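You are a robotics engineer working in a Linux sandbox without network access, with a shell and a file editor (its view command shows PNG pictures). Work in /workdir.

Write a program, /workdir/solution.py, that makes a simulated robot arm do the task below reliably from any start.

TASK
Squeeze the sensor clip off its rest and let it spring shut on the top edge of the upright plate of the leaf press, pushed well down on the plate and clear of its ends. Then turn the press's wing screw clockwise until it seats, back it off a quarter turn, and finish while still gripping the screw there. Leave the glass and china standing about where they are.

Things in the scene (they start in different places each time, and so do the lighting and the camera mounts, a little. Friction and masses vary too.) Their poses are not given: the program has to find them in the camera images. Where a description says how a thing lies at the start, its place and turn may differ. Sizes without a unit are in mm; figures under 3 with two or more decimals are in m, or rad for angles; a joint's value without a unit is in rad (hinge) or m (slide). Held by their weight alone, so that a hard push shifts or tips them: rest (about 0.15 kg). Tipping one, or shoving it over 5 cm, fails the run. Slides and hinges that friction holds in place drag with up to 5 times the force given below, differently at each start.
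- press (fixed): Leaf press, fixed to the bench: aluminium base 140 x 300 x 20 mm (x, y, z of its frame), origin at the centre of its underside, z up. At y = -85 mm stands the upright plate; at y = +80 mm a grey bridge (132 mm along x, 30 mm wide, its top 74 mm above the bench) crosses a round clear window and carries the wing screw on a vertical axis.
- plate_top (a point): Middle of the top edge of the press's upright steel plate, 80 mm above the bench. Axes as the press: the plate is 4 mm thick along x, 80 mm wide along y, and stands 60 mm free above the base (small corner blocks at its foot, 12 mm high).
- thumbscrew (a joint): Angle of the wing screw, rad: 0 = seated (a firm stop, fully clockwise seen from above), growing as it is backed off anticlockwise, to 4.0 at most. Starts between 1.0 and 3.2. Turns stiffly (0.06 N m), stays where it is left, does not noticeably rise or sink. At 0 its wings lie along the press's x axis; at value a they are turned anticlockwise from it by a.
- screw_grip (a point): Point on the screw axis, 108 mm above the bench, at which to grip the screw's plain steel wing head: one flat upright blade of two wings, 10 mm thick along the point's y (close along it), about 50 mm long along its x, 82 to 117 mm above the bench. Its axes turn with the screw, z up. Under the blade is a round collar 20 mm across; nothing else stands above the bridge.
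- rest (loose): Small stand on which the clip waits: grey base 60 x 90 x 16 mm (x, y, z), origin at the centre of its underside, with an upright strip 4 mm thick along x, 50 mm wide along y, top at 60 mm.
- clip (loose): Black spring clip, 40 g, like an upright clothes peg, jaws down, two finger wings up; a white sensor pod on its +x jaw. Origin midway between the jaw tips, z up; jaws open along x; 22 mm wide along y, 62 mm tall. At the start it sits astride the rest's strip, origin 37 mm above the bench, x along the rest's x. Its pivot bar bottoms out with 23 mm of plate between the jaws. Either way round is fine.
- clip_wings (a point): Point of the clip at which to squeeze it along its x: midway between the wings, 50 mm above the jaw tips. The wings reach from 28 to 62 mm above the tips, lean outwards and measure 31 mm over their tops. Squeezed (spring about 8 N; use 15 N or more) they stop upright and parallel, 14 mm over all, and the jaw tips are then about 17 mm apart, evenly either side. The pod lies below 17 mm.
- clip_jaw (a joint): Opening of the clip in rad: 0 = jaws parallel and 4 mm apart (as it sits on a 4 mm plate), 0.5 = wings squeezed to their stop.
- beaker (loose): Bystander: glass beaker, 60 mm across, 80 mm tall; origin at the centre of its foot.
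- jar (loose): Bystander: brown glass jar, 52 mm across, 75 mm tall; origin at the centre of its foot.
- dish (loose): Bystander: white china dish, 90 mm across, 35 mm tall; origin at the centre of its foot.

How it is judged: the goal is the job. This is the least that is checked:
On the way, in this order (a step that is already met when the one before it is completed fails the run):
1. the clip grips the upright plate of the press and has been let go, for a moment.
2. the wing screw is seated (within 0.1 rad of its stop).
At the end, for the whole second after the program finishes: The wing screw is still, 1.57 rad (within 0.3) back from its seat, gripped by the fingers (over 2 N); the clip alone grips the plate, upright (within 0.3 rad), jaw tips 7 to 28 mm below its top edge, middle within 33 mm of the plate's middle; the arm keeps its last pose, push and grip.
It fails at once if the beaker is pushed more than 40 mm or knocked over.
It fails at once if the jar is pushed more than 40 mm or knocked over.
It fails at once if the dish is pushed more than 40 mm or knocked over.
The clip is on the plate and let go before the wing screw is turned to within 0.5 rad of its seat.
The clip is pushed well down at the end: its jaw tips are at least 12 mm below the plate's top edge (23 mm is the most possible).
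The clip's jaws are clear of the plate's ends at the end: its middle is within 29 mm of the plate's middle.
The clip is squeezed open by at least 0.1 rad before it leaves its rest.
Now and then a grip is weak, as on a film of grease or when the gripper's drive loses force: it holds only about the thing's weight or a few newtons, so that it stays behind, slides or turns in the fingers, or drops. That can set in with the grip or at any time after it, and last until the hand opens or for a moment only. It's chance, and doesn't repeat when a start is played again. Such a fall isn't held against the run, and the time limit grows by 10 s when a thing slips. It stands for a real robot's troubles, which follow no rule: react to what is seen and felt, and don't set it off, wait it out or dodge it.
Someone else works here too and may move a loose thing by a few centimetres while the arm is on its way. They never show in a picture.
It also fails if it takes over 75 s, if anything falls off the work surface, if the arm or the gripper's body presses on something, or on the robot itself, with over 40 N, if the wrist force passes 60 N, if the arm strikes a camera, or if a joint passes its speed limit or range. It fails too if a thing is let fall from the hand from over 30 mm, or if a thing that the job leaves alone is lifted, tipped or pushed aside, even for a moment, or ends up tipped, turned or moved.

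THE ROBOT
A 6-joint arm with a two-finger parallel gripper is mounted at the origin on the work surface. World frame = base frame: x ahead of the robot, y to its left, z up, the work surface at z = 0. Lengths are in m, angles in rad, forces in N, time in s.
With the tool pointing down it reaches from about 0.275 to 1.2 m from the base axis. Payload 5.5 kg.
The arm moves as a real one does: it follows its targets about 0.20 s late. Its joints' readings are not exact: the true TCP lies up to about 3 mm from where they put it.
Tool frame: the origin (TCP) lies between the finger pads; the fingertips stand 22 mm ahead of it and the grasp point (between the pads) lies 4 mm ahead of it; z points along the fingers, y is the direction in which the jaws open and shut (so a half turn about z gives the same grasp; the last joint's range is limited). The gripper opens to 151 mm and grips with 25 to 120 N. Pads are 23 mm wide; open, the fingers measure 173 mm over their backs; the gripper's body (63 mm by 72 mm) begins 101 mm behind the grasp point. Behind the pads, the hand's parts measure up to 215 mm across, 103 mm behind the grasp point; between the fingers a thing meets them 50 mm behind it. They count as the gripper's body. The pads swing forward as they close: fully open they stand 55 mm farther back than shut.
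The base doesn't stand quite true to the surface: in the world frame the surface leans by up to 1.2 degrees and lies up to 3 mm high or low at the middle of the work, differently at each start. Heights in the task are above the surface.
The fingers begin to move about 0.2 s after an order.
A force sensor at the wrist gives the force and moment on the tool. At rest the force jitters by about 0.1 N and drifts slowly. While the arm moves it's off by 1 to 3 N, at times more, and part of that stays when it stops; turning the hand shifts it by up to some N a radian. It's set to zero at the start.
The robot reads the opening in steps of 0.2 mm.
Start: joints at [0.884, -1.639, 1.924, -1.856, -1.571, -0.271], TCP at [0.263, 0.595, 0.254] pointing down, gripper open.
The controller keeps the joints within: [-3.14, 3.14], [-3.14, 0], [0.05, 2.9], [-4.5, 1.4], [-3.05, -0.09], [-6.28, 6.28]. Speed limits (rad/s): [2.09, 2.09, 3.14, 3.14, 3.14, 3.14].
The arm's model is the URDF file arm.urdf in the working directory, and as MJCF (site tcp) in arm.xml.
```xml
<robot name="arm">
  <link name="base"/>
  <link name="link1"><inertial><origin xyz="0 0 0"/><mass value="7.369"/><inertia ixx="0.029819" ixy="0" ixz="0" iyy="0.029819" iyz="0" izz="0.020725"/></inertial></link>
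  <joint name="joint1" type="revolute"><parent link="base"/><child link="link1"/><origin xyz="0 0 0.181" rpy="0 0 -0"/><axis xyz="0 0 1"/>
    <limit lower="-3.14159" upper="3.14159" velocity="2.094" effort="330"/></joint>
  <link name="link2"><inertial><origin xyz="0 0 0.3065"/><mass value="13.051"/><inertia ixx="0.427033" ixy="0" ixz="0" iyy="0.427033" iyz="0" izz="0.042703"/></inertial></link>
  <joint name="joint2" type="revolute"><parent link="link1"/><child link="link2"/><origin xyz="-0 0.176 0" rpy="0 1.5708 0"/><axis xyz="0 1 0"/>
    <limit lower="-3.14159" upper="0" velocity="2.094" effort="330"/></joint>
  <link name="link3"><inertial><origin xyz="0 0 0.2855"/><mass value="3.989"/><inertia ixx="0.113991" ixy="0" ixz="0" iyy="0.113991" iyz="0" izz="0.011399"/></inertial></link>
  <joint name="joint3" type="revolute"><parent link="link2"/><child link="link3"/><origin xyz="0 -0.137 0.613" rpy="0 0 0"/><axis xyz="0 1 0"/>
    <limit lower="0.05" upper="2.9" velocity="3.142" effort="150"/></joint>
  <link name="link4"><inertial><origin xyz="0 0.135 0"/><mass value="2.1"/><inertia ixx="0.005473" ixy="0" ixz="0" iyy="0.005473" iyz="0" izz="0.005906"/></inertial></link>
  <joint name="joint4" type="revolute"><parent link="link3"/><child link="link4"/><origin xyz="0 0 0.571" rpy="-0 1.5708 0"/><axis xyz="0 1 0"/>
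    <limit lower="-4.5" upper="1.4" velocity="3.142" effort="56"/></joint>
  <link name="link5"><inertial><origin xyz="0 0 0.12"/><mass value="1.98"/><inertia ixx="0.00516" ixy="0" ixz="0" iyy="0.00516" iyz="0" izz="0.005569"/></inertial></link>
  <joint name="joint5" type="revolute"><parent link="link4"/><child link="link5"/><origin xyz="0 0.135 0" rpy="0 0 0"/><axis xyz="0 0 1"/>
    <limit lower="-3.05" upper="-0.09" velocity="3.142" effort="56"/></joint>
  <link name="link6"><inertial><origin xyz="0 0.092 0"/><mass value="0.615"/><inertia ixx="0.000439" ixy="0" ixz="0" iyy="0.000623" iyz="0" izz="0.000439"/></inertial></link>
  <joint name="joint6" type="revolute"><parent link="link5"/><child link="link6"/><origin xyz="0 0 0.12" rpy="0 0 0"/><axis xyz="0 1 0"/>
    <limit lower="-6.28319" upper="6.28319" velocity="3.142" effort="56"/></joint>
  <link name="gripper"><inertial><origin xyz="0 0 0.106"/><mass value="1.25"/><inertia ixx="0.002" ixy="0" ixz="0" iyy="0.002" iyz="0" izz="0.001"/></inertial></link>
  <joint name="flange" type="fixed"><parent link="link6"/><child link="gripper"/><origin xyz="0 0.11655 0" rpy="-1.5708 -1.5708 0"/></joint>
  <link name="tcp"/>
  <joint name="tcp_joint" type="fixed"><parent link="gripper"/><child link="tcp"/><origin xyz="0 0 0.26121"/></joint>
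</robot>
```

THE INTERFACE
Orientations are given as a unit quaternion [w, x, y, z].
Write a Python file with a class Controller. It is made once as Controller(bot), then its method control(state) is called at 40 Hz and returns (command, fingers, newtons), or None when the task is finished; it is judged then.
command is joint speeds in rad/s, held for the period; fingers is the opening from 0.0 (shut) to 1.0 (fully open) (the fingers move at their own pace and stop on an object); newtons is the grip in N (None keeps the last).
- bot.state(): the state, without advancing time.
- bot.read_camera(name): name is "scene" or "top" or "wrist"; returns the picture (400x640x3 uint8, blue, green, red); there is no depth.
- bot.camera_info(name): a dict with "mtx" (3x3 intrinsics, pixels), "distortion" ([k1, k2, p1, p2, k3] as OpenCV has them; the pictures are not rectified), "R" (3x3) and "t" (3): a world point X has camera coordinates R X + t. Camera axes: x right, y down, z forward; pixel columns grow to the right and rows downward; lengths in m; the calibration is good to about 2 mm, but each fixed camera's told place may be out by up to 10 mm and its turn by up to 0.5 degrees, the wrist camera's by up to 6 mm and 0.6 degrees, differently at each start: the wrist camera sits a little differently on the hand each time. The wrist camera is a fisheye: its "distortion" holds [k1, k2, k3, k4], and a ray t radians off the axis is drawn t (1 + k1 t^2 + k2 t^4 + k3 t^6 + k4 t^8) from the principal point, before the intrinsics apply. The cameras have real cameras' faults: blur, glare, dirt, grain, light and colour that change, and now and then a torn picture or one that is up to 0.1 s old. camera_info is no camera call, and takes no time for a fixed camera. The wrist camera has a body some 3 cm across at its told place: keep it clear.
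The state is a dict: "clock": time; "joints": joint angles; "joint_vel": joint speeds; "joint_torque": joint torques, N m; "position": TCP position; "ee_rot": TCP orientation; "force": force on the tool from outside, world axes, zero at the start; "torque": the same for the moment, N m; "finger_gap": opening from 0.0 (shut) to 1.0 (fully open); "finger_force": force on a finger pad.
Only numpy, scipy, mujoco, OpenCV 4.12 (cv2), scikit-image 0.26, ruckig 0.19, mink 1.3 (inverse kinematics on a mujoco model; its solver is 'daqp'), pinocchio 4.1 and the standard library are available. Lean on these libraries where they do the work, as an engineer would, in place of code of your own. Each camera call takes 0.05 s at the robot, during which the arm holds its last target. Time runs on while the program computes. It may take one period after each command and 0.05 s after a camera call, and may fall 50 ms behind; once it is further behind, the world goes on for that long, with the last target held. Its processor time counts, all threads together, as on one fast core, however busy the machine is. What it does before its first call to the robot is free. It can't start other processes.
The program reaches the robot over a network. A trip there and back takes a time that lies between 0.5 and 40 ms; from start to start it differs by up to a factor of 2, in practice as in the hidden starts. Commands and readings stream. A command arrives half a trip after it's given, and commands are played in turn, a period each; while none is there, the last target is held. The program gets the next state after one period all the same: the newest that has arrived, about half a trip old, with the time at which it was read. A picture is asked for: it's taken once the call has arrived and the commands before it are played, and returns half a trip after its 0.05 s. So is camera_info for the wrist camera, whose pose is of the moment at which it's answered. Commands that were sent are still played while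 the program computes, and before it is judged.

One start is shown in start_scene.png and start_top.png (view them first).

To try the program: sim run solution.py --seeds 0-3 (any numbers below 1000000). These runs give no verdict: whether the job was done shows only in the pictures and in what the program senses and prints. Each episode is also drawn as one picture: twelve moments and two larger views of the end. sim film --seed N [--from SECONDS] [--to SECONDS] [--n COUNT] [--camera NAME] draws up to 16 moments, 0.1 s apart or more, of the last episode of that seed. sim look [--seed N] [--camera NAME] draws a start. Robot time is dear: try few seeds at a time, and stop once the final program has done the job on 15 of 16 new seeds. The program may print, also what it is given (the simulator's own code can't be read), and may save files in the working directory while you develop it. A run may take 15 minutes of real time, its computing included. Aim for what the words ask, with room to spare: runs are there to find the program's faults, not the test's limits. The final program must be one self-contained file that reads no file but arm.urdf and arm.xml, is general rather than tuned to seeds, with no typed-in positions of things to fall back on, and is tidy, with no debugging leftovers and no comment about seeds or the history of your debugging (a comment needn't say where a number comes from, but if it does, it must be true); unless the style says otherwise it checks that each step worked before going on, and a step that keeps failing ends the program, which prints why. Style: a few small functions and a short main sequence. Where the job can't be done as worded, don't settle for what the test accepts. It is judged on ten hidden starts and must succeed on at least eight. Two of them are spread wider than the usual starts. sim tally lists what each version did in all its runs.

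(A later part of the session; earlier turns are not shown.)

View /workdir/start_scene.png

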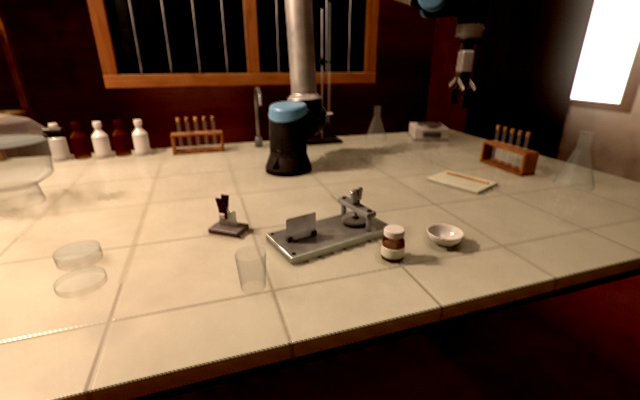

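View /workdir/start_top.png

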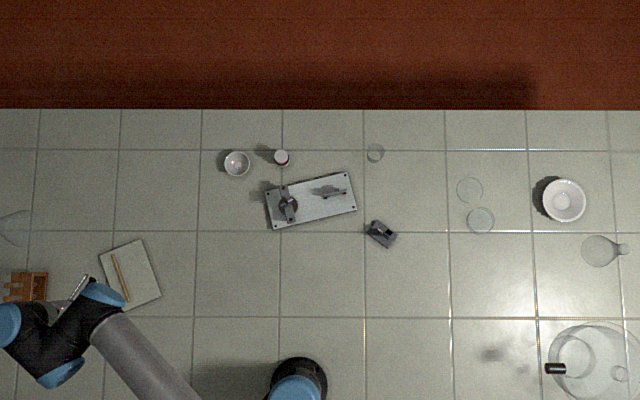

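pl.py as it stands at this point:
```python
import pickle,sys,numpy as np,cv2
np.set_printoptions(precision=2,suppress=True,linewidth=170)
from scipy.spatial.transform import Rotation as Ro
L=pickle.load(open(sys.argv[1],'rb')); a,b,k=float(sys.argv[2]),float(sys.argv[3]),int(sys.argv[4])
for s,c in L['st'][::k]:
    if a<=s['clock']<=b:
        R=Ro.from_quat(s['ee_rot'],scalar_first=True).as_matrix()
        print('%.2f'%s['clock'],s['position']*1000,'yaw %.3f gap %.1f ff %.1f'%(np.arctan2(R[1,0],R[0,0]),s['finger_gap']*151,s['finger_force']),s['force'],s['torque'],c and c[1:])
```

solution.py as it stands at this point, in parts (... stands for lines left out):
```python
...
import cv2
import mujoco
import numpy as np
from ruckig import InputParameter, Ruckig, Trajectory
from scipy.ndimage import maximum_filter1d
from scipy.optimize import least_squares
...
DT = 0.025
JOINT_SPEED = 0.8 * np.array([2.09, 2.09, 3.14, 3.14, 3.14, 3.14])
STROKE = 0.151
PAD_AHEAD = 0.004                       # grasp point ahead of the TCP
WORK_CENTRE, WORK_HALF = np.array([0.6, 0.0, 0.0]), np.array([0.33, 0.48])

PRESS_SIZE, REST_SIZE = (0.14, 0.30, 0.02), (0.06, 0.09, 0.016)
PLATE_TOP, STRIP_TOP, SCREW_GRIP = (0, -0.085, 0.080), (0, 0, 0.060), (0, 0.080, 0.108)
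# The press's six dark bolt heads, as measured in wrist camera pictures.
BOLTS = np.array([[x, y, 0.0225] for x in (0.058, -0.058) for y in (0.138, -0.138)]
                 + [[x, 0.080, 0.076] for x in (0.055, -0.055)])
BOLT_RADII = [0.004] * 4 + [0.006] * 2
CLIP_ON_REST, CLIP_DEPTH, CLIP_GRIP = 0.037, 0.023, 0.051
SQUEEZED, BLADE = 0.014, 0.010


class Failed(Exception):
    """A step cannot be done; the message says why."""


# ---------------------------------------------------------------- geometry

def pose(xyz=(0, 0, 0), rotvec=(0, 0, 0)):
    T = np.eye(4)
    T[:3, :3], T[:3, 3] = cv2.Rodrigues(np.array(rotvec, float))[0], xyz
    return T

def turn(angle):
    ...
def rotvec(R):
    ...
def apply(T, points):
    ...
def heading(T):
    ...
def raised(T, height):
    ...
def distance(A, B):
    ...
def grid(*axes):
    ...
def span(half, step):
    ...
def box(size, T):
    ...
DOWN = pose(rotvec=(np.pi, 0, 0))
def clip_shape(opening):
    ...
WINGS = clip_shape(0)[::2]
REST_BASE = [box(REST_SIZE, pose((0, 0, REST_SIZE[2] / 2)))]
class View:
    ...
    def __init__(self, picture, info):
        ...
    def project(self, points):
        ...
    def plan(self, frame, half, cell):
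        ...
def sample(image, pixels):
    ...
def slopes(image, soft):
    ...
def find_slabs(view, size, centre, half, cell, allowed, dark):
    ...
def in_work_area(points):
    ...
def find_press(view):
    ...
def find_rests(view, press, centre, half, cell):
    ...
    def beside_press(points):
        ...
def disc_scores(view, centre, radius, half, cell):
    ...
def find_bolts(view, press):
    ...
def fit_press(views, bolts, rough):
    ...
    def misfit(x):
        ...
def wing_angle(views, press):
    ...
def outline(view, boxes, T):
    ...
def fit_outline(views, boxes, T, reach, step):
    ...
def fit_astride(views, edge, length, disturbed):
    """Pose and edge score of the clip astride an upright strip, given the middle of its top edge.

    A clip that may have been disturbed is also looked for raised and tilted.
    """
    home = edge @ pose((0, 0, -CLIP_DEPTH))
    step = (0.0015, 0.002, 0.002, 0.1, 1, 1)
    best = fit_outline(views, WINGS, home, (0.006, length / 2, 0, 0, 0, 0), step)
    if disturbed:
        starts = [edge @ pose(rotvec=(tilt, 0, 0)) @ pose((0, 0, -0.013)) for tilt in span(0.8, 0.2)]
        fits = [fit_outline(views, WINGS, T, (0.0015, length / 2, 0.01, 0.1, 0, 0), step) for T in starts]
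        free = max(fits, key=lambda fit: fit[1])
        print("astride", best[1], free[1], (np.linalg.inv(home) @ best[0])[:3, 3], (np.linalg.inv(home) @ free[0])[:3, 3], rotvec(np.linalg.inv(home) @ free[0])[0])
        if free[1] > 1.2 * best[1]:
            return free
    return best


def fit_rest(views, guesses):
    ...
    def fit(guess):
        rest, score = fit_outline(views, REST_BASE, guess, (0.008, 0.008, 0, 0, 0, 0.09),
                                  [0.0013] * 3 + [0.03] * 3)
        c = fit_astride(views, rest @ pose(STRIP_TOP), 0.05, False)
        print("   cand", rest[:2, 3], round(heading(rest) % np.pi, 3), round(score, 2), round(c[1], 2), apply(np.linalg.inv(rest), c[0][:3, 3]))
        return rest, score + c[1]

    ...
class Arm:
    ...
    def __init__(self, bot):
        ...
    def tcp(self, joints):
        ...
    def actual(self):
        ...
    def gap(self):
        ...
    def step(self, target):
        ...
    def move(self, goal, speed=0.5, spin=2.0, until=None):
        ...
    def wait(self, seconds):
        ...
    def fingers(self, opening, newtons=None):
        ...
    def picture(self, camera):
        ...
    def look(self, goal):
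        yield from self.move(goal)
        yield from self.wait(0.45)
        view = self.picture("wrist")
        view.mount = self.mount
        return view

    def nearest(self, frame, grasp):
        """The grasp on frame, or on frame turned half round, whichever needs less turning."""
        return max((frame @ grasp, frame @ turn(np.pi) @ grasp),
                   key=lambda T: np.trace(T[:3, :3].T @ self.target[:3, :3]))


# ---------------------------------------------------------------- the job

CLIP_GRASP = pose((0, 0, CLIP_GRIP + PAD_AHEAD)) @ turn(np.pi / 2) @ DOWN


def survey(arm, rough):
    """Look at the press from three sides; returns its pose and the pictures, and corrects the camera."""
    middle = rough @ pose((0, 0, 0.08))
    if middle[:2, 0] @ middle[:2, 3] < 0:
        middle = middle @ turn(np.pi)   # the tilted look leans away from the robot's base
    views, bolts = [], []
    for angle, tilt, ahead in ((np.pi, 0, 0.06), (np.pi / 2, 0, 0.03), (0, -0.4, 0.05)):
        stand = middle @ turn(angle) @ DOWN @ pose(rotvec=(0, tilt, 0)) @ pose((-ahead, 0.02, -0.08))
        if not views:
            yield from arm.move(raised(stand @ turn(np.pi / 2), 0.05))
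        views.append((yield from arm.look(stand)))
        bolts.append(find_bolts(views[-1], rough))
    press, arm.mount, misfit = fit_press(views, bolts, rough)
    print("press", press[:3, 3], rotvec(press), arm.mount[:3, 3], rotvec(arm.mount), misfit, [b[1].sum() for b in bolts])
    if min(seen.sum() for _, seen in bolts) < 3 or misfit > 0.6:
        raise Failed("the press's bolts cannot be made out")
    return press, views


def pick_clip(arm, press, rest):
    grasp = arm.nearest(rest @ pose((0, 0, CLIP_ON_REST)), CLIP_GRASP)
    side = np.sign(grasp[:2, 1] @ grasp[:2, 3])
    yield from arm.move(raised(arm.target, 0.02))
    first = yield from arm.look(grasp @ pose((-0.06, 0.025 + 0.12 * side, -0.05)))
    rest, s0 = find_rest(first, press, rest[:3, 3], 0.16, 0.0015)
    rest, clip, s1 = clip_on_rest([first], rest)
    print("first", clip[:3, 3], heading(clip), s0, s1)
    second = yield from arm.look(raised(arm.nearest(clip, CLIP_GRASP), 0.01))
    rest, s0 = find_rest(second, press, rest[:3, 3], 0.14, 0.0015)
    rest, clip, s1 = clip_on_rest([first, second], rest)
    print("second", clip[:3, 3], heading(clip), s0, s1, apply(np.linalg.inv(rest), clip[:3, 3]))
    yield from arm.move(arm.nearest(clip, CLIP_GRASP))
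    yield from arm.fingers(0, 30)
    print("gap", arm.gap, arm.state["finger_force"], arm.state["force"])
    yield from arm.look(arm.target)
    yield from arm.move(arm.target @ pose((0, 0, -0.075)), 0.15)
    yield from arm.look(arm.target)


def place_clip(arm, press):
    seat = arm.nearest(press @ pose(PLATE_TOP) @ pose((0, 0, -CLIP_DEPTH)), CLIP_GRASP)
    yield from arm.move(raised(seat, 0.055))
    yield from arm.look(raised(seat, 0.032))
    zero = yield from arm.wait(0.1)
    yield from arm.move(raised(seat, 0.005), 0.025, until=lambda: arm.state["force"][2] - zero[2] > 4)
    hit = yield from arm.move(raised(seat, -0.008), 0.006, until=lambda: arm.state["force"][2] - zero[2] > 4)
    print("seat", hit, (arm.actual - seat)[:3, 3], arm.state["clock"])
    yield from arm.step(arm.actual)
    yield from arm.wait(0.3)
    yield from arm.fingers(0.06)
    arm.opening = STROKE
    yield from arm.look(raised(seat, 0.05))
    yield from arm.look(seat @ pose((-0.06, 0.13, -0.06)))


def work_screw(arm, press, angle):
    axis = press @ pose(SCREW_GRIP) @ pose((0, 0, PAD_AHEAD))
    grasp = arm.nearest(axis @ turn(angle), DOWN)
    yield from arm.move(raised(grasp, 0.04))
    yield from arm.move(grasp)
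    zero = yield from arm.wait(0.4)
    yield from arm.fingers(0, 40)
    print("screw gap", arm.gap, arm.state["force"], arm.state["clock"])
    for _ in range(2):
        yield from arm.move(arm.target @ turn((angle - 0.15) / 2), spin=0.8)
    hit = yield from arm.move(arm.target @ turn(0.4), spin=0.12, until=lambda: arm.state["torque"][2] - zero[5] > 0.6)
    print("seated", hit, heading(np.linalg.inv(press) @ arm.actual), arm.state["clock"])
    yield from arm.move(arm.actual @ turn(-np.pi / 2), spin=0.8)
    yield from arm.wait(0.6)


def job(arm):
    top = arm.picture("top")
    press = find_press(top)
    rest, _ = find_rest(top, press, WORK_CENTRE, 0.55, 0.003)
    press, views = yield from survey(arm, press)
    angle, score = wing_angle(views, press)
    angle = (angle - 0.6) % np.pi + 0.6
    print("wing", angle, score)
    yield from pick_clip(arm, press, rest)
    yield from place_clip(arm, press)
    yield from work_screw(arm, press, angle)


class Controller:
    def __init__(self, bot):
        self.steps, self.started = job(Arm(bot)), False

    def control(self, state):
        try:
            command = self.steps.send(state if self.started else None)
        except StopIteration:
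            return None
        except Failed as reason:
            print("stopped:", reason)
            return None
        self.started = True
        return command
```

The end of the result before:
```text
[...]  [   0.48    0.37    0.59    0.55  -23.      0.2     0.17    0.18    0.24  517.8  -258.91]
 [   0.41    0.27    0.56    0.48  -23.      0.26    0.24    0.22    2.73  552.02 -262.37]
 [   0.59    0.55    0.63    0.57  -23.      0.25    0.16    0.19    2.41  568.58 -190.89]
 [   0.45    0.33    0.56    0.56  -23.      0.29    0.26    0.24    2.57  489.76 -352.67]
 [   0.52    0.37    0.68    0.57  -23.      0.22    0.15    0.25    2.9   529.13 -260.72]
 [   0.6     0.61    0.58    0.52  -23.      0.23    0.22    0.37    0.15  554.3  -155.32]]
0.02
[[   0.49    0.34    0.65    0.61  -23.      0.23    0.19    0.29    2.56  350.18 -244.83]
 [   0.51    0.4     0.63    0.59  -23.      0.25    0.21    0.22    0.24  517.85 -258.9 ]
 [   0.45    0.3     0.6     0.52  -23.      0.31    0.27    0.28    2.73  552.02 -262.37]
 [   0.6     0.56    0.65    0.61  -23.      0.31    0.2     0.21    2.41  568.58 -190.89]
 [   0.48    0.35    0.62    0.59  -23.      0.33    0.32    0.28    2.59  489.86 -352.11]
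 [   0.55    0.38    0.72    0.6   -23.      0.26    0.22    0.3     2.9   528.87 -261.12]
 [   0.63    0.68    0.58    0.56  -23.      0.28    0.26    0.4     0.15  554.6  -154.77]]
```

```bash
cd /workdir; python - <<'E'
s=open('solution.py').read()
a=s.index('    def nearest'); b=s.index('class Controller')
s=s[:a]+'''    def nearest(self, frame, grasp):
        """The grasp on frame or on frame turned half round: the nearer one that leaves the wrist room."""
        def cost(T):
            swing = rotvec(self.target[:3, :3].T @ T[:3, :3])[2]
            return abs(swing) + 10 * (not -4.5 < self.joints[5] + swing < 1.0)

        return min((frame @ grasp, frame @ turn(np.pi) @ grasp), key=cost)

    def holds(self, width):
        return abs(self.gap + GAP_SHORTFALL - width) < 0.0025 and self.state["finger_force"] > 12

    def lower(self, goal, speed, newtons):
        """Go to goal unless something pushes back from below; returns True if it did."""
        zero = self.state["force"][2]
        touched = yield from self.move(goal, speed, until=lambda: self.state["force"][2] - zero > newtons)
        if touched:
            yield from self.step(self.actual)
        return touched


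# ---------------------------------------------------------------- the job

CLIP_GRASP = pose((0, 0, CLIP_GRIP + PAD_AHEAD)) @ turn(np.pi / 2) @ DOWN


def survey(arm, rough):
    """Look at the press from three sides; returns its pose and the pictures, and corrects the camera."""
    for _ in range(2):
        middle = rough @ pose((0, 0, 0.08))
        if middle[:2, 0] @ middle[:2, 3] < 0:
            middle = middle @ turn(np.pi)       # the tilted look leans away from the robot's base
        yield from arm.move(middle @ turn(np.pi / 2) @ DOWN @ pose((0, 0, -0.12)))
        views = []
        for angle, tilt, ahead in ((np.pi, 0, 0.06), (np.pi / 2, 0, 0.03), (0, -0.4, 0.05)):
            facing = middle @ turn(angle) @ DOWN @ pose(rotvec=(0, tilt, 0))
            views.append((yield from arm.look(facing @ pose((-ahead, 0.02, -0.08)))))
        bolts = [find_bolts(view, rough) for view in views]
        press, mount, misfit = fit_press(views, bolts, rough)
        print("press", press[:3, 3], rotvec(press), mount[:3, 3], rotvec(mount), misfit, [int(b[1].sum()) for b in bolts])
        if min(seen.sum() for _, seen in bolts) >= 3 and misfit < 0.6:
            arm.mount = mount
            return press, views
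    raise Failed("the press's bolts cannot be made out")


def look_twice(arm, clip):
    """Pictures of an upright clip's place: from the side, then from just above its grasp."""
    grasp = arm.nearest(clip, CLIP_GRASP)
    outwards = np.sign(grasp[:2, 1] @ grasp[:2, 3])
    side = yield from arm.look(grasp @ pose((-0.06, 0.025 + 0.12 * outwards, -0.06)))
    above = yield from arm.look(raised(grasp, 0.008))
    return [side, above]


def see_on_rest(arm, press, rest, disturbed):
    """Pose of the rest, which may have been moved, and of the clip on it (None if it is not there)."""
    def locate(view):
        return fit_rest([view], find_rests(view, press, rest[:3, 3], 0.16, 0.002))

    home = pose(STRIP_TOP) @ pose((0, 0, -CLIP_DEPTH))
    rest = locate((yield from arm.look(raised(arm.nearest(rest @ home, CLIP_GRASP), 0.06))))
    for _ in range(3):
        views = yield from look_twice(arm, rest @ home)
        before, rest = rest, locate(views[1])
        print("rest", before[:3, 3], rest[:3, 3], heading(before) % np.pi, heading(rest) % np.pi)
        if distance(before, rest) < 0.015 and abs(np.sin(heading(before) - heading(rest))) < 0.15:
            rest = fit_rest(views, [before, rest])
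            clip, score = fit_astride(views, rest @ pose(STRIP_TOP), 0.05, disturbed)
            print("clip", clip[:3, 3], score)
            if score > SEEN:
                return rest, clip
            if disturbed:
                break
    return rest, None


def see_on_plate(arm, press):
    """Pose of the clip on the plate, or None."""
    edge = press @ pose(PLATE_TOP)
    views = yield from look_twice(arm, edge @ pose((0, 0, 0.02 - CLIP_DEPTH)))
    clip, score = fit_astride(views, edge, 0.08, True)
    return clip if score > SEEN else None


def well_placed(press, clip):
    on_plate = np.linalg.inv(press @ pose(PLATE_TOP)) @ clip
    x, y, z = on_plate[:3, 3]
    return abs(x) < 0.01 and abs(y) < 0.02 and -0.03 < z < -0.016 and on_plate[2, 2] > np.cos(0.17)


def work_wings(arm, start, end):
    """Take the fingers from one opening to another, moving the hand against the pads' swing."""
    back = PAD_SWING * np.sign(start - end)
    for arm.opening in np.linspace(start, end, 16):
        yield from arm.step(arm.target @ pose((0, 0, -back / 16)))


def grip_clip(arm, grasp):
    """Squeeze the clip's wings; returns whether they are held at their stop."""
    yield from arm.move(grasp, 0.2)
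    yield from arm.fingers(CLIP_CLEAR, 30)
    yield from work_wings(arm, CLIP_CLEAR, 0.01)
    yield from arm.fingers(0)
    print("grip", arm.gap, arm.state["finger_force"], arm.state["force"])
    return arm.holds(SQUEEZED)


def let_go(arm):
    yield from work_wings(arm, arm.gap, CLIP_CLEAR)
    yield from arm.fingers(0.06)


def regrip_clip(arm, press, hold):
    """Stand a weakly held clip on the press's base, between the fingers, and grip it anew."""
    stand = arm.nearest(press @ pose((0, 0.005, PRESS_SIZE[2])), hold)
    yield from arm.move(raised(stand, 0.09), 0.2)
    yield from arm.move(raised(stand, 0.035), 0.1)
    yield from arm.wait(0.3)
    yield from arm.lower(raised(stand, -0.01), 0.02, 3)
    yield from arm.fingers(CLIP_CLEAR)
    return (yield from grip_clip(arm, stand))


def carry_clip(arm, press, hold):
    """Take the gripped clip to the plate and push it home; stops where the grip fails."""
    def slipped():
        return not arm.holds(SQUEEZED)

    seat = arm.nearest(press @ pose(PLATE_TOP) @ pose((0, 0, -CLIP_DEPTH)), hold)
    over = raised(seat, CARRY_HEIGHT)
    lifted = raised(arm.target, max(over[2, 3] - arm.target[2, 3], 0))
    for goal, speed in ((lifted, 0.1), (over, 0.35), (raised(seat, 0.035), 0.1)):
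        if (yield from arm.move(goal, speed, until=slipped)):
            return False
    yield from arm.wait(0.3)
    if slipped():
        return False
    if not (yield from arm.lower(raised(seat, 0.006), 0.025, 4)):
        yield from arm.lower(raised(seat, -0.008), 0.01, 5)
    print("seat", (arm.actual - seat)[:3, 3], arm.gap)
    return True


def transfer_clip(arm, press, clip):
    """One try at taking the clip to the plate; ends with the hand open."""
    hold = CLIP_GRASP
    held = yield from grip_clip(arm, arm.nearest(clip, hold))
    start = arm.target
    while held and not (yield from carry_clip(arm, press, hold)):
        yield from arm.wait(0.3)
        print("slip", arm.gap, arm.state["finger_force"], arm.actual[:3, 3])
        if arm.gap < 0.008:
            break
        if distance(arm.actual, start) < 0.015 and not arm.holds(SQUEEZED):
            yield from arm.lower(start, 0.02, 3)
            break
        held = arm.holds(SQUEEZED) or (yield from regrip_clip(arm, press, hold))
    yield from let_go(arm)
    arm.opening = STROKE
    yield from arm.move(raised(arm.target, 0.03))


def move_clip(arm, press, rest):
    rest, clip = yield from see_on_rest(arm, press, rest, False)
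    for _ in range(4):
        if clip is None:
            raise Failed("the clip cannot be found")
        yield from transfer_clip(arm, press, clip)
        clip = None
        if distance(arm.target, press @ pose(PLATE_TOP)) < 0.12:
            clip = yield from see_on_plate(arm, press)
        if clip is None:
            rest, clip = yield from see_on_rest(arm, press, rest, True)
        elif well_placed(press, clip):
            return
    raise Failed("the clip will not stay on the plate")


class Screw:
    """Grips the wing screw and turns it; its angle is followed by the arm's last joint."""

    def __init__(self, arm, press, angle):
        self.arm, self.start, self.grips = arm, angle, 0
        self.grasp = arm.nearest(press @ pose(SCREW_GRIP) @ pose((0, 0, PAD_AHEAD)) @ turn(angle), DOWN)

    def reach(self):
        yield from self.arm.move(raised(self.arm.target, 0.02))
        yield from self.arm.move(raised(self.grasp, 0.04))
        yield from self.arm.move(self.grasp)
        self.zero = (yield from self.arm.wait(0.4))[5]
        self.joint = self.arm.joints[5]

    def angle(self, joints):
        return self.start - (joints[5] - self.joint)

    def grip(self):
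        while not self.arm.holds(BLADE):
            self.grips += 1
            if self.grips > 4:
                raise Failed("the wing screw cannot be gripped")
            if self.arm.gap < 0.04:
                yield from self.arm.fingers(0.05)
            yield from self.arm.fingers(0, 40)
            print("screw grip", self.arm.gap, self.arm.state["force"])

    def turn_to(self, goal, spin):
        """Turn to an angle, gripping anew after a slip; returns True if the seat stops it."""
        def stopped():
            return self.arm.state["torque"][2] - self.zero > SEAT_TORQUE

        yield from self.grip()
        while abs(left := self.angle(self.arm.joints) - goal) > 0.005:
            part = self.arm.target @ turn(np.clip(left, -3, 3))
            yield from self.arm.move(part, spin=spin, until=lambda: (left > 0 and stopped()) or not self.arm.holds(BLADE))
            if left > 0 and stopped():
                return True
            yield from self.grip()
        return False


def work_screw(arm, press, angle):
    """Seat the screw, which starts at angle or half a turn from it, and back it off a quarter turn."""
    screw = Screw(arm, press, angle)
    yield from screw.reach()
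    for seat in (0, -np.pi):
        if (yield from screw.turn_to(seat + 0.12, 0.9)) or (yield from screw.turn_to(seat - 0.15, 0.12)):
            break
    else:
        raise Failed("the wing screw does not seat")
    felt = screw.angle(arm.state["joints"])
    seat = np.pi * round(felt / np.pi)
    print("seated", felt)
    if abs(felt - seat) > 0.2:
        raise Failed("the wing screw jams short of its seat")
    yield from screw.turn_to(seat + np.pi / 2, 0.9)
    yield from arm.wait(0.6)
    yield from screw.grip()
    print("end", screw.angle(arm.state["joints"]), arm.gap, arm.state["force"])


def job(arm):
    top = arm.picture("top")
    press = find_press(top)
    rest = find_rests(top, press, WORK_CENTRE, 0.55, 0.003)[0]
    press, views = yield from survey(arm, press)
    angle, score = wing_angle(views, press)
    angle = (angle - 0.6) % np.pi + 0.6
    print("wing", angle, score)
    yield from move_clip(arm, press, rest)
    yield from work_screw(arm, press, angle)


'''+s[b:]
s=s.replace('''SQUEEZED, BLADE = 0.014, 0.010
''','''SQUEEZED, BLADE = 0.014, 0.010
GAP_SHORTFALL = 0.002                   # the opening reads this much less than a gripped thing's width
CLIP_CLEAR = 0.042                      # opening that clears the unsqueezed wings
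PAD_SWING = 0.004                       # the pads' forward swing from that opening to the squeeze
CARRY_HEIGHT = 0.05                     # of the carried clip above its place on the plate
SEAT_TORQUE = 0.55                      # well above the screw's drag
SEEN = 0.25                             # least edge score at which the clip counts as seen
''').replace("CLIP_ON_REST, CLIP_DEPTH, CLIP_GRIP = 0.037, 0.023, 0.051","CLIP_DEPTH, CLIP_GRIP = 0.023, 0.049")
s=s.replace("(0.006, length / 2, 0, 0, 0, 0)","(0.0075, length / 2 + 0.008, 0, 0, 0, 0)")
s=s.replace('''        print("   cand", rest[:2, 3], round(heading(rest) % np.pi, 3), round(score, 2), round(c[1], 2), apply(np.linalg.inv(rest), c[0][:3, 3]))\n''','')
open('solution.py','w').write(s)
E
cat > inj_drop.py <<'E'
# test harness: let the clip fall mid-carry, then photograph where it lands
_cc = carry_clip
def carry_clip(arm, press, hold):
    seat = arm.nearest(press @ pose(PLATE_TOP) @ pose((0, 0, -CLIP_DEPTH)), hold)
    over = raised(seat, CARRY_HEIGHT); lifted = raised(arm.target, over[2, 3] - arm.target[2, 3])
    yield from arm.move(lifted, .1)
    t0 = arm.state["clock"]; u = .1 + .35 * (_tm.time() % 1)
    def hook():
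        if arm.state["clock"] > t0 + u: arm.opening = .04
        return arm.gap > .035
    yield from arm.move(over, .35, until=hook)
    T = arm.target; print("dropped at", arm.actual[:3, 3]); arm.opening = STROKE
    yield from arm.look(T @ pose((-.08, .02, -.03)))
    yield from arm.look(T @ pose((-.08, .14, 0)))
    raise Failed("test")
E
cat > go.sh <<'E'
cat solution.py rec_tail.py $2 > rec.py; sim run rec.py --seeds $1 | grep -v drawn
E
mkdir -p old; mv d/r_* old/; sh go.sh 10-14 inj_drop.py
```

```text
seed 10: ran (21.28 s, 0.78 s of it while the program computed)
  peaks (forces smoothed over 0.04 s; joint_speed as a share of its limit): {'wrist_N': 11.06, 'joint_speed': 0.65}
  printed:
    [8.1] press [ 0.4746 -0.0476  0.0018] [ 0.0048  0.0156 -0.2436] [-0.0037  0.0035  0.0045] [-0.0004 -0.0049 -0.0048] 0.1419 [6, 6, 5]
    [8.1] wing 1.6755 0.1406
    [13.1] rest [ 0.5403 -0.3387 -0.0011] [ 0.5406 -0.3383 -0.0012] 0.3495 0.3495
    [13.1] clip [ 0.5392 -0.3325  0.0359] 0.4461
    [15.8] grip 0.0120 29.7479 [ 1.0929 -0.6716  6.3903]
    [17.2] dropped at [ 0.5245 -0.2966  0.1616]
    [19.8] stopped: test
    log d/r_22373435.pkl
seed 11: ran (22.34 s, 1.49 s of it while the program computed)
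  peaks (forces smoothed over 0.04 s; joint_speed as a share of its limit): {'wrist_N': 13.0, 'joint_speed': 0.76}
  printed:
    [8.0] press [ 0.4543 -0.0555 -0.0059] [-0.0068 -0.0068 -0.331 ] [0.0004 0.0053 0.0038] [-0.0006  0.0078 -0.0009] 0.1509 [6, 6, 6]
    [8.0] wing 2.0944 0.1128
    [14.0] rest [ 0.5677 -0.3352 -0.0031] [ 0.5637 -0.3408 -0.003 ] 2.6118 2.6004
    [14.0] clip [ 0.5643 -0.3418  0.0339] 0.4846
    [16.8] grip 0.0120 30.1084 [ 1.2013 -0.996   7.8724]
    [18.2] dropped at [ 0.539  -0.3038  0.1549]
    [20.8] stopped: test
    log d/r_22373343.pkl
seed 12: ran (22.73 s, 1.27 s of it while the program computed)
  peaks (forces smoothed over 0.04 s; joint_speed as a share of its limit): {'wrist_N': 11.43, 'joint_speed': 0.62}
  printed:
    [8.1] press [ 0.5822  0.0218 -0.0025] [-0.0101 -0.0115 -0.2288] [-0.0002  0.0007 -0.0037] [-0.     -0.0035 -0.0057] 0.1192 [6, 6, 6]
    [8.1] wing 3.0369 0.1985
    [14.2] rest [ 0.4317 -0.2238 -0.0013] [ 0.4342 -0.2151 -0.0012] 2.8410 2.8410
    [14.2] clip [ 0.4352 -0.2181  0.0358] 0.3800
    [17.0] grip 0.0120 29.8586 [ 0.3903 -0.4558  6.6049]
    [18.7] dropped at [ 0.5201 -0.114   0.1585]
    [21.2] stopped: test
    log d/r_22373582.pkl
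seed 13: ran (21.86 s, 1.09 s of it while the program computed)
  peaks (forces smoothed over 0.04 s; joint_speed as a share of its limit): {'wrist_N': 13.87, 'joint_speed': 0.62}
  printed:
    [7.8] press [ 0.5645  0.1367 -0.0004] [ 0.0048  0.0126 -0.1675] [ 0.0023  0.0026 -0.002 ] [ 0.0053  0.0039 -0.0007] 0.1143 [6, 6, 6]
    [7.8] wing 3.1765 0.1800
    [13.7] rest [ 0.5859 -0.3408 -0.0035] [ 0.5817 -0.3439 -0.0034] 2.2998 2.3148
    [13.7] clip [ 0.5895 -0.3399  0.0336] 0.4980
    [16.4] grip 0.0120 29.4991 [0.2748 0.554  8.6475]
    [17.8] dropped at [ 0.586  -0.299   0.1593]
    [20.4] stopped: test
    log d/r_22373535.pkl
seed 14: ran (22.47 s, 1.04 s of it while the program computed)
  peaks (forces smoothed over 0.04 s; joint_speed as a share of its limit): {'wrist_N': 12.43, 'joint_speed': 0.65}
  printed:
    [8.0] press [ 0.6649  0.0911 -0.0027] [-0.0093 -0.0074  0.2511] [0.0016 0.0042 0.0005] [ 0.0025 -0.0038 -0.0039] 0.1136 [6, 6, 6]
    [8.0] wing 2.1991 0.1604
    [14.2] rest [ 0.4151 -0.1716 -0.0027] [ 0.417  -0.1694 -0.0027] 0.3948 0.4773
    [14.2] clip [ 0.4183 -0.1728  0.0343] 0.3616
    [16.9] grip 0.0120 29.5987 [ 0.8705 -0.5591  6.7693]
    [18.4] dropped at [ 0.4905 -0.1248  0.1587]
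    [21.0] stopped: test
    log d/r_22375815.pkl
5 run
```

```bash
cd /workdir; cat > v4.py <<'E'
import pickle,glob,numpy as np,cv2
cols=[]
for f in sorted(glob.glob('d/r_*'))[:5]:
    L=pickle.load(open(f,'rb')); ims=[]
    for (p,i,s),x in zip(L['views'][-2:],(340,250)):
        m=cv2.resize(p[45:235,x-95:x+95],None,fx=2,fy=2,interpolation=cv2.INTER_CUBIC); ims.append(((m/m.max())**.7*255).astype(np.uint8))
    cols.append(np.vstack(ims))
cv2.imwrite('m.png',np.hstack(cols))
E
python v4.py; python pl.py d/r_22373435.pkl 14.3 15.7 2
```

View /workdir/m.png

```text
14.33 [ 539.19 -332.56   88.96] yaw -1.214 gap 98.4 ff 0.0 [0.22 0.   0.23] [0.01 0.01 0.  ] (0.27814569536423844, 30)
14.38 [ 539.18 -332.55   88.94] yaw -1.214 gap 88.0 ff 0.0 [ 0.28 -0.01 -0.12] [ 0.01 -0.01  0.01] (0.27814569536423844, 30)
14.43 [ 539.18 -332.54   88.93] yaw -1.214 gap 79.2 ff 0.0 [ 0.32 -0.02 -0.15] [-0.01 -0.01 -0.  ] (0.27814569536423844, 30)
14.48 [ 539.18 -332.55   88.94] yaw -1.214 gap 71.3 ff 0.0 [ 0.27 -0.04 -0.2 ] [-0.  0. -0.] (0.27814569536423844, 30)
14.53 [ 539.17 -332.56   88.94] yaw -1.214 gap 63.3 ff 0.0 [ 0.28 -0.03 -0.06] [ 0.01 -0.01  0.01] (0.27814569536423844, 30)
14.58 [ 539.18 -332.55   88.95] yaw -1.214 gap 55.2 ff 0.0 [ 0.32 -0.11 -0.03] [ 0.02  0.   -0.  ] (0.27814569536423844, 30)
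14.63 [ 539.17 -332.55   88.93] yaw -1.214 gap 47.3 ff 0.0 [ 0.24 -0.05 -0.1 ] [-0.    0.   -0.01] (0.27814569536423844, 30)
14.68 [ 539.19 -332.55   88.95] yaw -1.214 gap 42.3 ff 0.0 [0.24 0.03 0.15] [ 0.01  0.01 -0.01] (0.27814569536423844, 30)
14.73 [ 539.17 -332.54   88.93] yaw -1.214 gap 41.9 ff 0.0 [ 0.32 -0.03  0.16] [ 0.01 -0.   -0.01] (0.27814569536423844, 30)
14.78 [ 539.18 -332.54   88.93] yaw -1.214 gap 41.9 ff 0.0 [ 0.24 -0.04 -0.02] [0.01 0.01 0.01] (0.27814569536423844, 30)
14.83 [ 539.18 -332.54   88.93] yaw -1.214 gap 41.9 ff 0.0 [ 0.27 -0.01  0.16] [ 0.01  0.   -0.01] (0.27814569536423844, 30)
14.88 [ 539.18 -332.55   88.93] yaw -1.214 gap 41.9 ff 0.0 [ 0.29 -0.06  0.08] [ 0.01  0.   -0.01] (0.27814569536423844, 30)
14.93 [ 539.18 -332.54   88.93] yaw -1.214 gap 41.9 ff 0.0 [ 0.23 -0.02  0.03] [ 0.02  0.   -0.  ] (0.27814569536423844, 30)
14.98 [ 539.18 -332.55   88.94] yaw -1.214 gap 41.9 ff 0.0 [0.19 0.02 0.01] [ 0.01 -0.01  0.  ] (np.float64(0.2640176600441501), 30)
15.03 [ 539.19 -332.56   88.95] yaw -1.214 gap 41.9 ff 0.0 [ 0.29 -0.04  0.03] [ 0.01 -0.   -0.  ] (np.float64(0.23576158940397351), 30)
15.08 [ 539.18 -332.55   88.99] yaw -1.214 gap 41.9 ff 0.0 [ 0.25 -0.1   0.02] [ 0.02 -0.    0.  ] (np.float64(0.20750551876379694), 30)
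15.13 [ 539.16 -332.54   89.13] yaw -1.214 gap 41.9 ff 0.0 [ 0.44  0.01 -0.11] [0.02 0.01 0.  ] (np.float64(0.17924944812362034), 30)
15.18 [ 539.16 -332.53   89.41] yaw -1.214 gap 41.9 ff 0.0 [0.21 0.04 0.01] [0.01 0.01 0.  ] (np.float64(0.1509933774834437), 30)
15.23 [ 539.16 -332.52   89.79] yaw -1.214 gap 39.6 ff 0.0 [ 0.05  0.04 -0.15] [ 0.01  0.   -0.01] (np.float64(0.12273730684326713), 30)
15.28 [ 539.16 -332.52   90.2 ] yaw -1.214 gap 35.3 ff 0.0 [ 0.22  0.1  -0.11] [ 0.01 -0.   -0.01] (np.float64(0.09448123620309051), 30)
15.33 [ 539.17 -332.56   90.68] yaw -1.214 gap 31.2 ff 2.2 [-1.23 -0.43  1.21] [-0.1   0.36 -0.01] (np.float64(0.06622516556291391), 30)
15.38 [ 539.34 -332.74   91.39] yaw -1.214 gap 26.9 ff 4.7 [-0.02  1.26  8.71] [ 0.46 -0.   -0.  ] (0.0, 30)
15.43 [ 539.62 -332.92   92.22] yaw -1.214 gap 22.8 ff 5.0 [0.54 1.65 9.78] [ 0.62 -0.1   0.  ] (0.0, 30)
15.48 [ 539.75 -333.02   92.82] yaw -1.214 gap 18.5 ff 5.3 [ 0.58  1.73 10.32] [ 0.62 -0.11 -0.01] (0.0, 30)
15.53 [ 539.75 -333.21   93.26] yaw -1.214 gap 14.2 ff 6.7 [-1.94 -1.66  7.79] [-0.56  0.71 -0.01] (0.0, 30)
15.58 [ 539.89 -333.22   93.58] yaw -1.214 gap 12.0 ff 30.1 [0.63 0.52 8.68] [ 0.23 -0.2   0.01] (0.0, 30)
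15.63 [ 539.83 -333.16   93.6 ] yaw -1.214 gap 12.0 ff 29.8 [ 0.75 -0.43  6.94] [-0.15 -0.33  0.01] (0.0, 30)
15.68 [ 539.77 -333.14   93.61] yaw -1.214 gap 12.0 ff 29.8 [ 1.23 -0.58  6.69] [-0.25 -0.48  0.  ] (0.0, 30)
```

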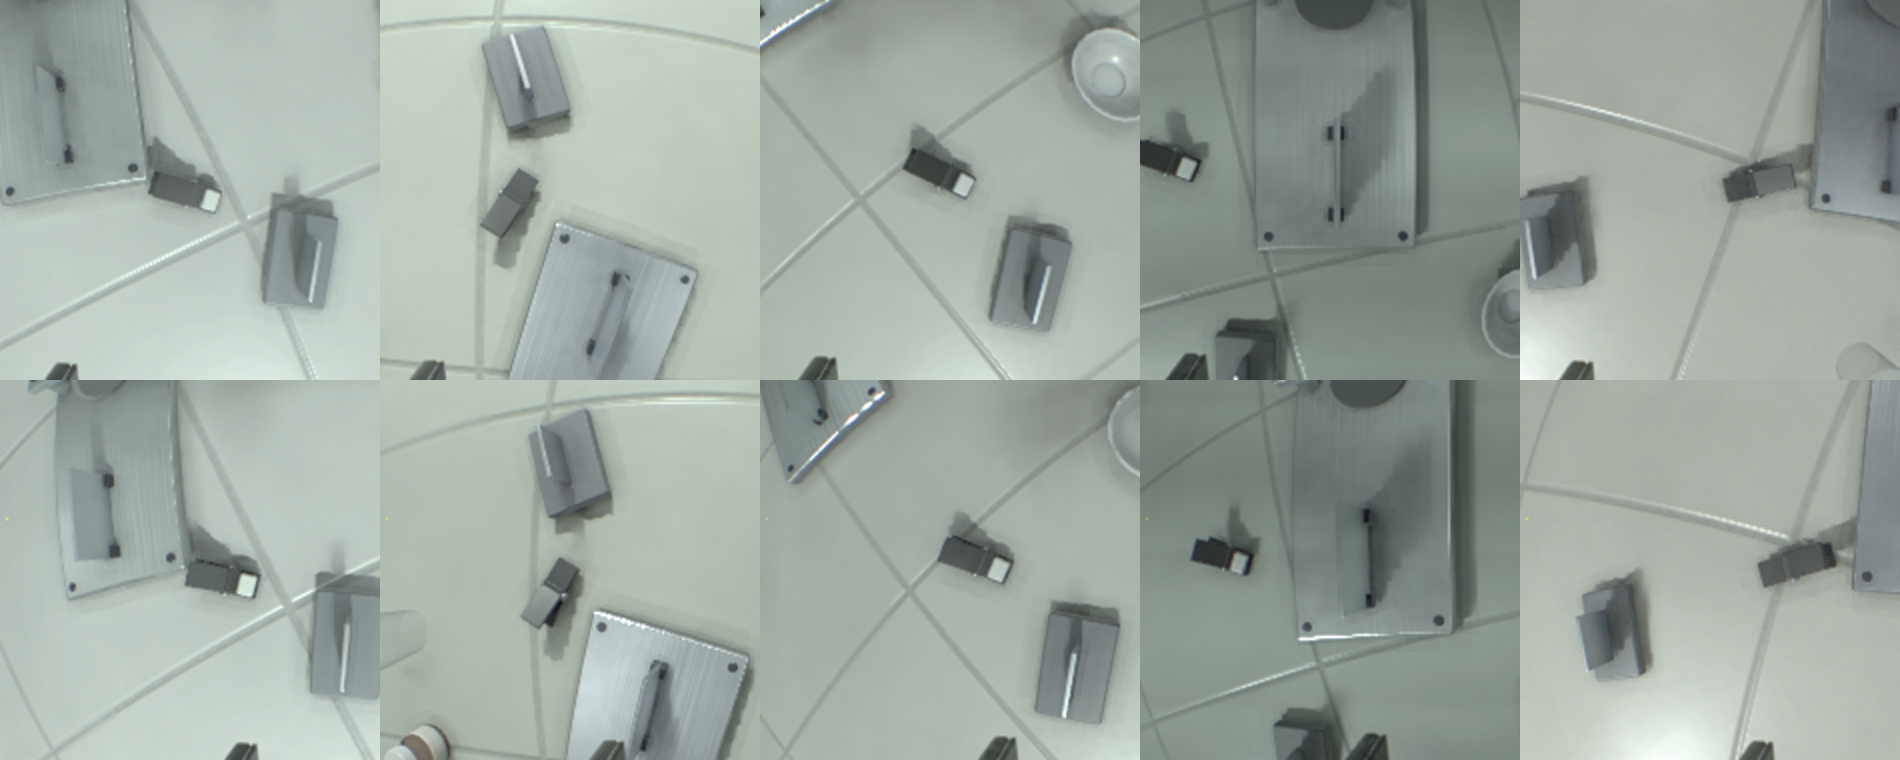

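```bash
cd /workdir; mkdir -p drops; mv d/r_* drops/; sh go.sh 15-22
```

```text
seed 15: ran (38.45 s, 1.91 s of it while the program computed)
  peaks (forces smoothed over 0.04 s; joint_speed as a share of its limit): {'wrist_N': 12.2, 'joint_speed': 0.66}
  printed:
    [8.2] press [ 0.4842  0.1207 -0.0025] [ 0.0143 -0.0007 -0.3182] [-0.0044  0.0001 -0.0033] [-0.0093 -0.0063 -0.0028] 0.1190 [6, 5, 6]
    [8.2] wing 2.0246 0.1891
    [14.5] rest [ 0.5438 -0.3598 -0.0089] [ 0.5431 -0.3604 -0.009 ] 3.0513 3.0627
    [14.5] clip [ 0.5463 -0.3522  0.0281] 0.3236
    [17.2] grip 0.0120 29.8508 [ 0.9501 -0.8446  7.4367]
    [22.0] seat [ 0.0002 -0.0001  0.0058] 0.0118
    [26.3] astride 0.4227 0.4271 [ 0.0004 -0.001  -0.    ] [ 0.0004  0.0012 -0.0001] 0.0500
    [30.5] screw grip 0.0082 [-4.6636 -0.5682  8.0693]
    [34.3] seated -0.0133
    [37.0] end 1.5706 0.0082 [-2.6902 -0.4476  6.6292]
    log d/r_22385635.pkl
seed 16: ran (36.23 s, 1.21 s of it while the program computed)
  peaks (forces smoothed over 0.04 s; joint_speed as a share of its limit): {'wrist_N': 11.39, 'joint_speed': 0.64}
  printed:
    [8.4] press [ 0.6067 -0.0477  0.0002] [-0.0076  0.0028 -0.1075] [-0.0013  0.0048 -0.0021] [-0.0027  0.0019 -0.0019] 0.1205 [6, 6, 5]
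    [8.4] wing 1.8850 0.1726
    [13.4] rest [ 0.4312 -0.2521  0.0023] [ 0.4275 -0.2535  0.0023] 0.3984 0.4284
    [13.4] clip [ 0.4239 -0.246   0.0393] 0.4296
    [16.2] grip 0.0120 29.6311 [ 0.0584 -0.0206  6.3146]
    [20.4] seat [ 0.0002 -0.0001  0.0043] 0.0120
    [24.5] astride 0.4039 0.4052 [0.0011 0.     0.    ] [0.0011 0.0013 0.0012] 0.0250
    [28.6] screw grip 0.0082 [-3.7327  0.9538  7.0925]
    [32.2] seated -0.0133
    [34.9] end 1.5705 0.0082 [-3.0533  1.2573  6.3979]
    log d/r_22386282.pkl
seed 17: ran (38.27 s, 1.43 s of it while the program computed)
  peaks (forces smoothed over 0.04 s; joint_speed as a share of its limit): {'wrist_N': 13.98, 'joint_speed': 0.62}
  printed:
    [7.9] press [0.5146 0.125  0.0008] [ 0.014  -0.0026 -0.0944] [-0.0013 -0.0002 -0.0045] [0.0021 0.0028 0.0019] 0.0956 [6, 5, 6]
    [7.9] wing 2.2689 0.1604
    [14.4] rest [ 0.4096 -0.3181 -0.0055] [ 0.4102 -0.3243 -0.0057] 0.1728 0.1842
    [14.4] clip [ 0.4134 -0.3352  0.0313] 0.4948
    [17.2] grip 0.0120 29.6364 [ 0.7413 -0.5508  8.3865]
    [21.8] seat [ 0.0002 -0.0001  0.006 ] 0.0118
    [26.2] astride 0.4165 0.4456 [0. 0. 0.] [-0.0011  0.003   0.0075] 0.0250
    [30.2] screw grip 0.0082 [-4.2099 -0.5833  7.9717]
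    [34.3] seated -0.0083
    [37.0] end 1.5707 0.0082 [-1.1038  0.4487  4.9266]
    log d/r_22386097.pkl
seed 18: ran (38.33 s, 1.27 s of it while the program computed)
  peaks (forces smoothed over 0.04 s; joint_speed as a share of its limit): {'wrist_N': 16.96, 'joint_speed': 0.76}
  printed:
    [8.0] press [0.6155 0.0434 0.0003] [ 0.004  -0.0131 -0.2963] [ 0.0007  0.0054 -0.0022] [-0.0005  0.0006 -0.0016] 0.0864 [6, 6, 6]
    [8.0] wing 2.6878 0.1802
    [13.7] rest [ 0.596  -0.2622 -0.0005] [ 0.5969 -0.2623 -0.0006] 2.9952 3.0588
    [13.7] clip [ 0.5909 -0.2754  0.0365] 0.4203
    [16.6] grip 0.0118 29.9926 [ 1.1808 -0.7955  7.7043]
    [20.8] seat [ 0.0003 -0.0001  0.0054] 0.0118
    [25.2] astride 0.4668 0.4690 [ 0.0008 -0.0005  0.    ] [ 0.0008 -0.0015  0.0012] -0.0250
    [29.6] screw grip 0.0082 [-8.6796 -3.2787 11.9115]
    [34.2] seated -0.0253
    [36.9] end 1.5706 0.0082 [-8.8923 -2.9067 11.843 ]
    log d/r_22386015.pkl
seed 19: ran (37.74 s, 1.73 s of it while the program computed)
  peaks (forces smoothed over 0.04 s; joint_speed as a share of its limit): {'wrist_N': 13.29, 'joint_speed': 0.62}
  printed:
    [7.7] press [ 0.4458  0.1675 -0.0019] [ 0.0101 -0.0081 -0.3118] [-0.0033  0.0041  0.0005] [ 0.0079 -0.0003  0.0013] 0.0975 [6, 6, 6]
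    [7.7] wing 1.9897 0.1449
    [14.0] rest [ 0.5287 -0.254  -0.0046] [ 0.5291 -0.2541 -0.0047] 2.8071 2.8185
    [14.0] clip [ 0.5307 -0.2489  0.0324] 0.4033
    [16.7] grip 0.0120 29.9352 [ 1.155  -0.558   7.2342]
    [21.3] seat [ 0.0003 -0.0001  0.0057] 0.0118
    [25.6] astride 0.4216 0.4484 [-0.     -0.0005  0.    ] [-0.0011  0.0023  0.007 ] 0.0250
    [29.8] screw grip 0.0082 [-5.1562 -1.0122  8.6839]
    [33.6] seated -0.0163
    [36.3] end 1.5706 0.0082 [-3.8532 -0.603   7.597 ]
    log d/r_22389715.pkl
seed 20: ran (37.48 s, 1.38 s of it while the program computed)
  peaks (forces smoothed over 0.04 s; joint_speed as a share of its limit): {'wrist_N': 13.82, 'joint_speed': 0.64}
  printed:
    [7.9] press [ 0.545   0.0868 -0.0042] [-0.0148 -0.0118  0.0142] [ 0.0005  0.0016 -0.0018] [-0.0038 -0.0034 -0.0068] 0.0747 [6, 6, 6]
    [7.9] wing 2.1991 0.1276
    [13.9] rest [ 0.4536 -0.1936 -0.0008] [ 0.4553 -0.2027 -0.0011] 0.1728 0.1653
    [13.9] clip [ 0.456  -0.2069  0.0359] 0.4931
    [16.7] grip 0.0120 29.6972 [ 0.2045 -0.2735  7.446 ]
    [20.9] seat [ 0.0002 -0.0001  0.0048] 0.0118
    [25.2] astride 0.4988 0.5019 [0.0004 0.     0.    ] [ 0.     -0.     -0.0015] 0.0000
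    [29.5] screw grip 0.0082 [-5.7377 -0.8387  9.1425]
    [33.5] seated -0.0143
    [36.2] end 1.5705 0.0082 [-1.6976  0.3706  5.5524]
    log d/r_22390054.pkl
seed 21: ran (37.29 s, 1.36 s of it while the program computed)
  peaks (forces smoothed over 0.04 s; joint_speed as a share of its limit): {'wrist_N': 13.87, 'joint_speed': 0.72}
  printed:
    [7.9] press [0.4722 0.1099 0.0005] [-0.0115  0.0175 -0.286 ] [-0.0004 -0.0001 -0.002 ] [ 0.0008  0.0035 -0.0016] 0.1360 [6, 5, 6]
    [7.9] wing 1.9897 0.1398
    [13.7] rest [ 0.5132 -0.3192  0.0033] [ 0.5143 -0.3175  0.0036] 2.7357 2.7282
    [13.7] clip [ 0.5147 -0.322   0.0406] 0.4230
    [16.4] grip 0.0120 29.4503 [ 0.8432 -0.5408  7.0889]
    [21.0] seat [ 0.0003 -0.0001  0.0049] 0.0118
    [25.3] astride 0.4739 0.4827 [-0.     -0.0005  0.    ] [ 0.     -0.0018 -0.0013] -0.0250
    [29.5] screw grip 0.0082 [-1.2499 -0.0661  5.6583]
    [33.3] seated -0.0103
    [36.0] end 1.5705 0.0082 [-0.2244  0.1828  4.5083]
    log d/r_22390322.pkl
seed 22: ran (36.41 s, 1.36 s of it while the program computed)
  peaks (forces smoothed over 0.04 s; joint_speed as a share of its limit): {'wrist_N': 11.98, 'joint_speed': 0.69}
  printed:
    [8.1] press [ 0.5714  0.0973 -0.0027] [-0.004   0.0104  0.1106] [0.0005 0.002  0.0038] [ 0.0021 -0.0001 -0.0051] 0.1337 [6, 6, 6]
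    [8.1] wing 1.1519 0.1825
    [14.3] rest [ 0.511  -0.1784 -0.0008] [ 0.5107 -0.18   -0.0008] 0.4698 0.4584
    [14.3] clip [ 0.5167 -0.18    0.0362] 0.4623
    [17.0] grip 0.0118 29.6290 [ 0.7211 -0.4118  7.0117]
    [21.2] seat [ 0.0002 -0.0001  0.0046] 0.0118
    [25.6] astride 0.4752 0.4752 [-0.0007  0.      0.    ] [-0.0007  0.     -0.    ] 0.0000
    [29.5] screw grip 0.0081 [-0.7869 -1.2637  4.9645]
    [32.4] seated -0.0133
    [35.1] end 1.5705 0.0081 [-0.9092 -1.567   5.2096]
    log d/r_22390711.pkl
8 run
```

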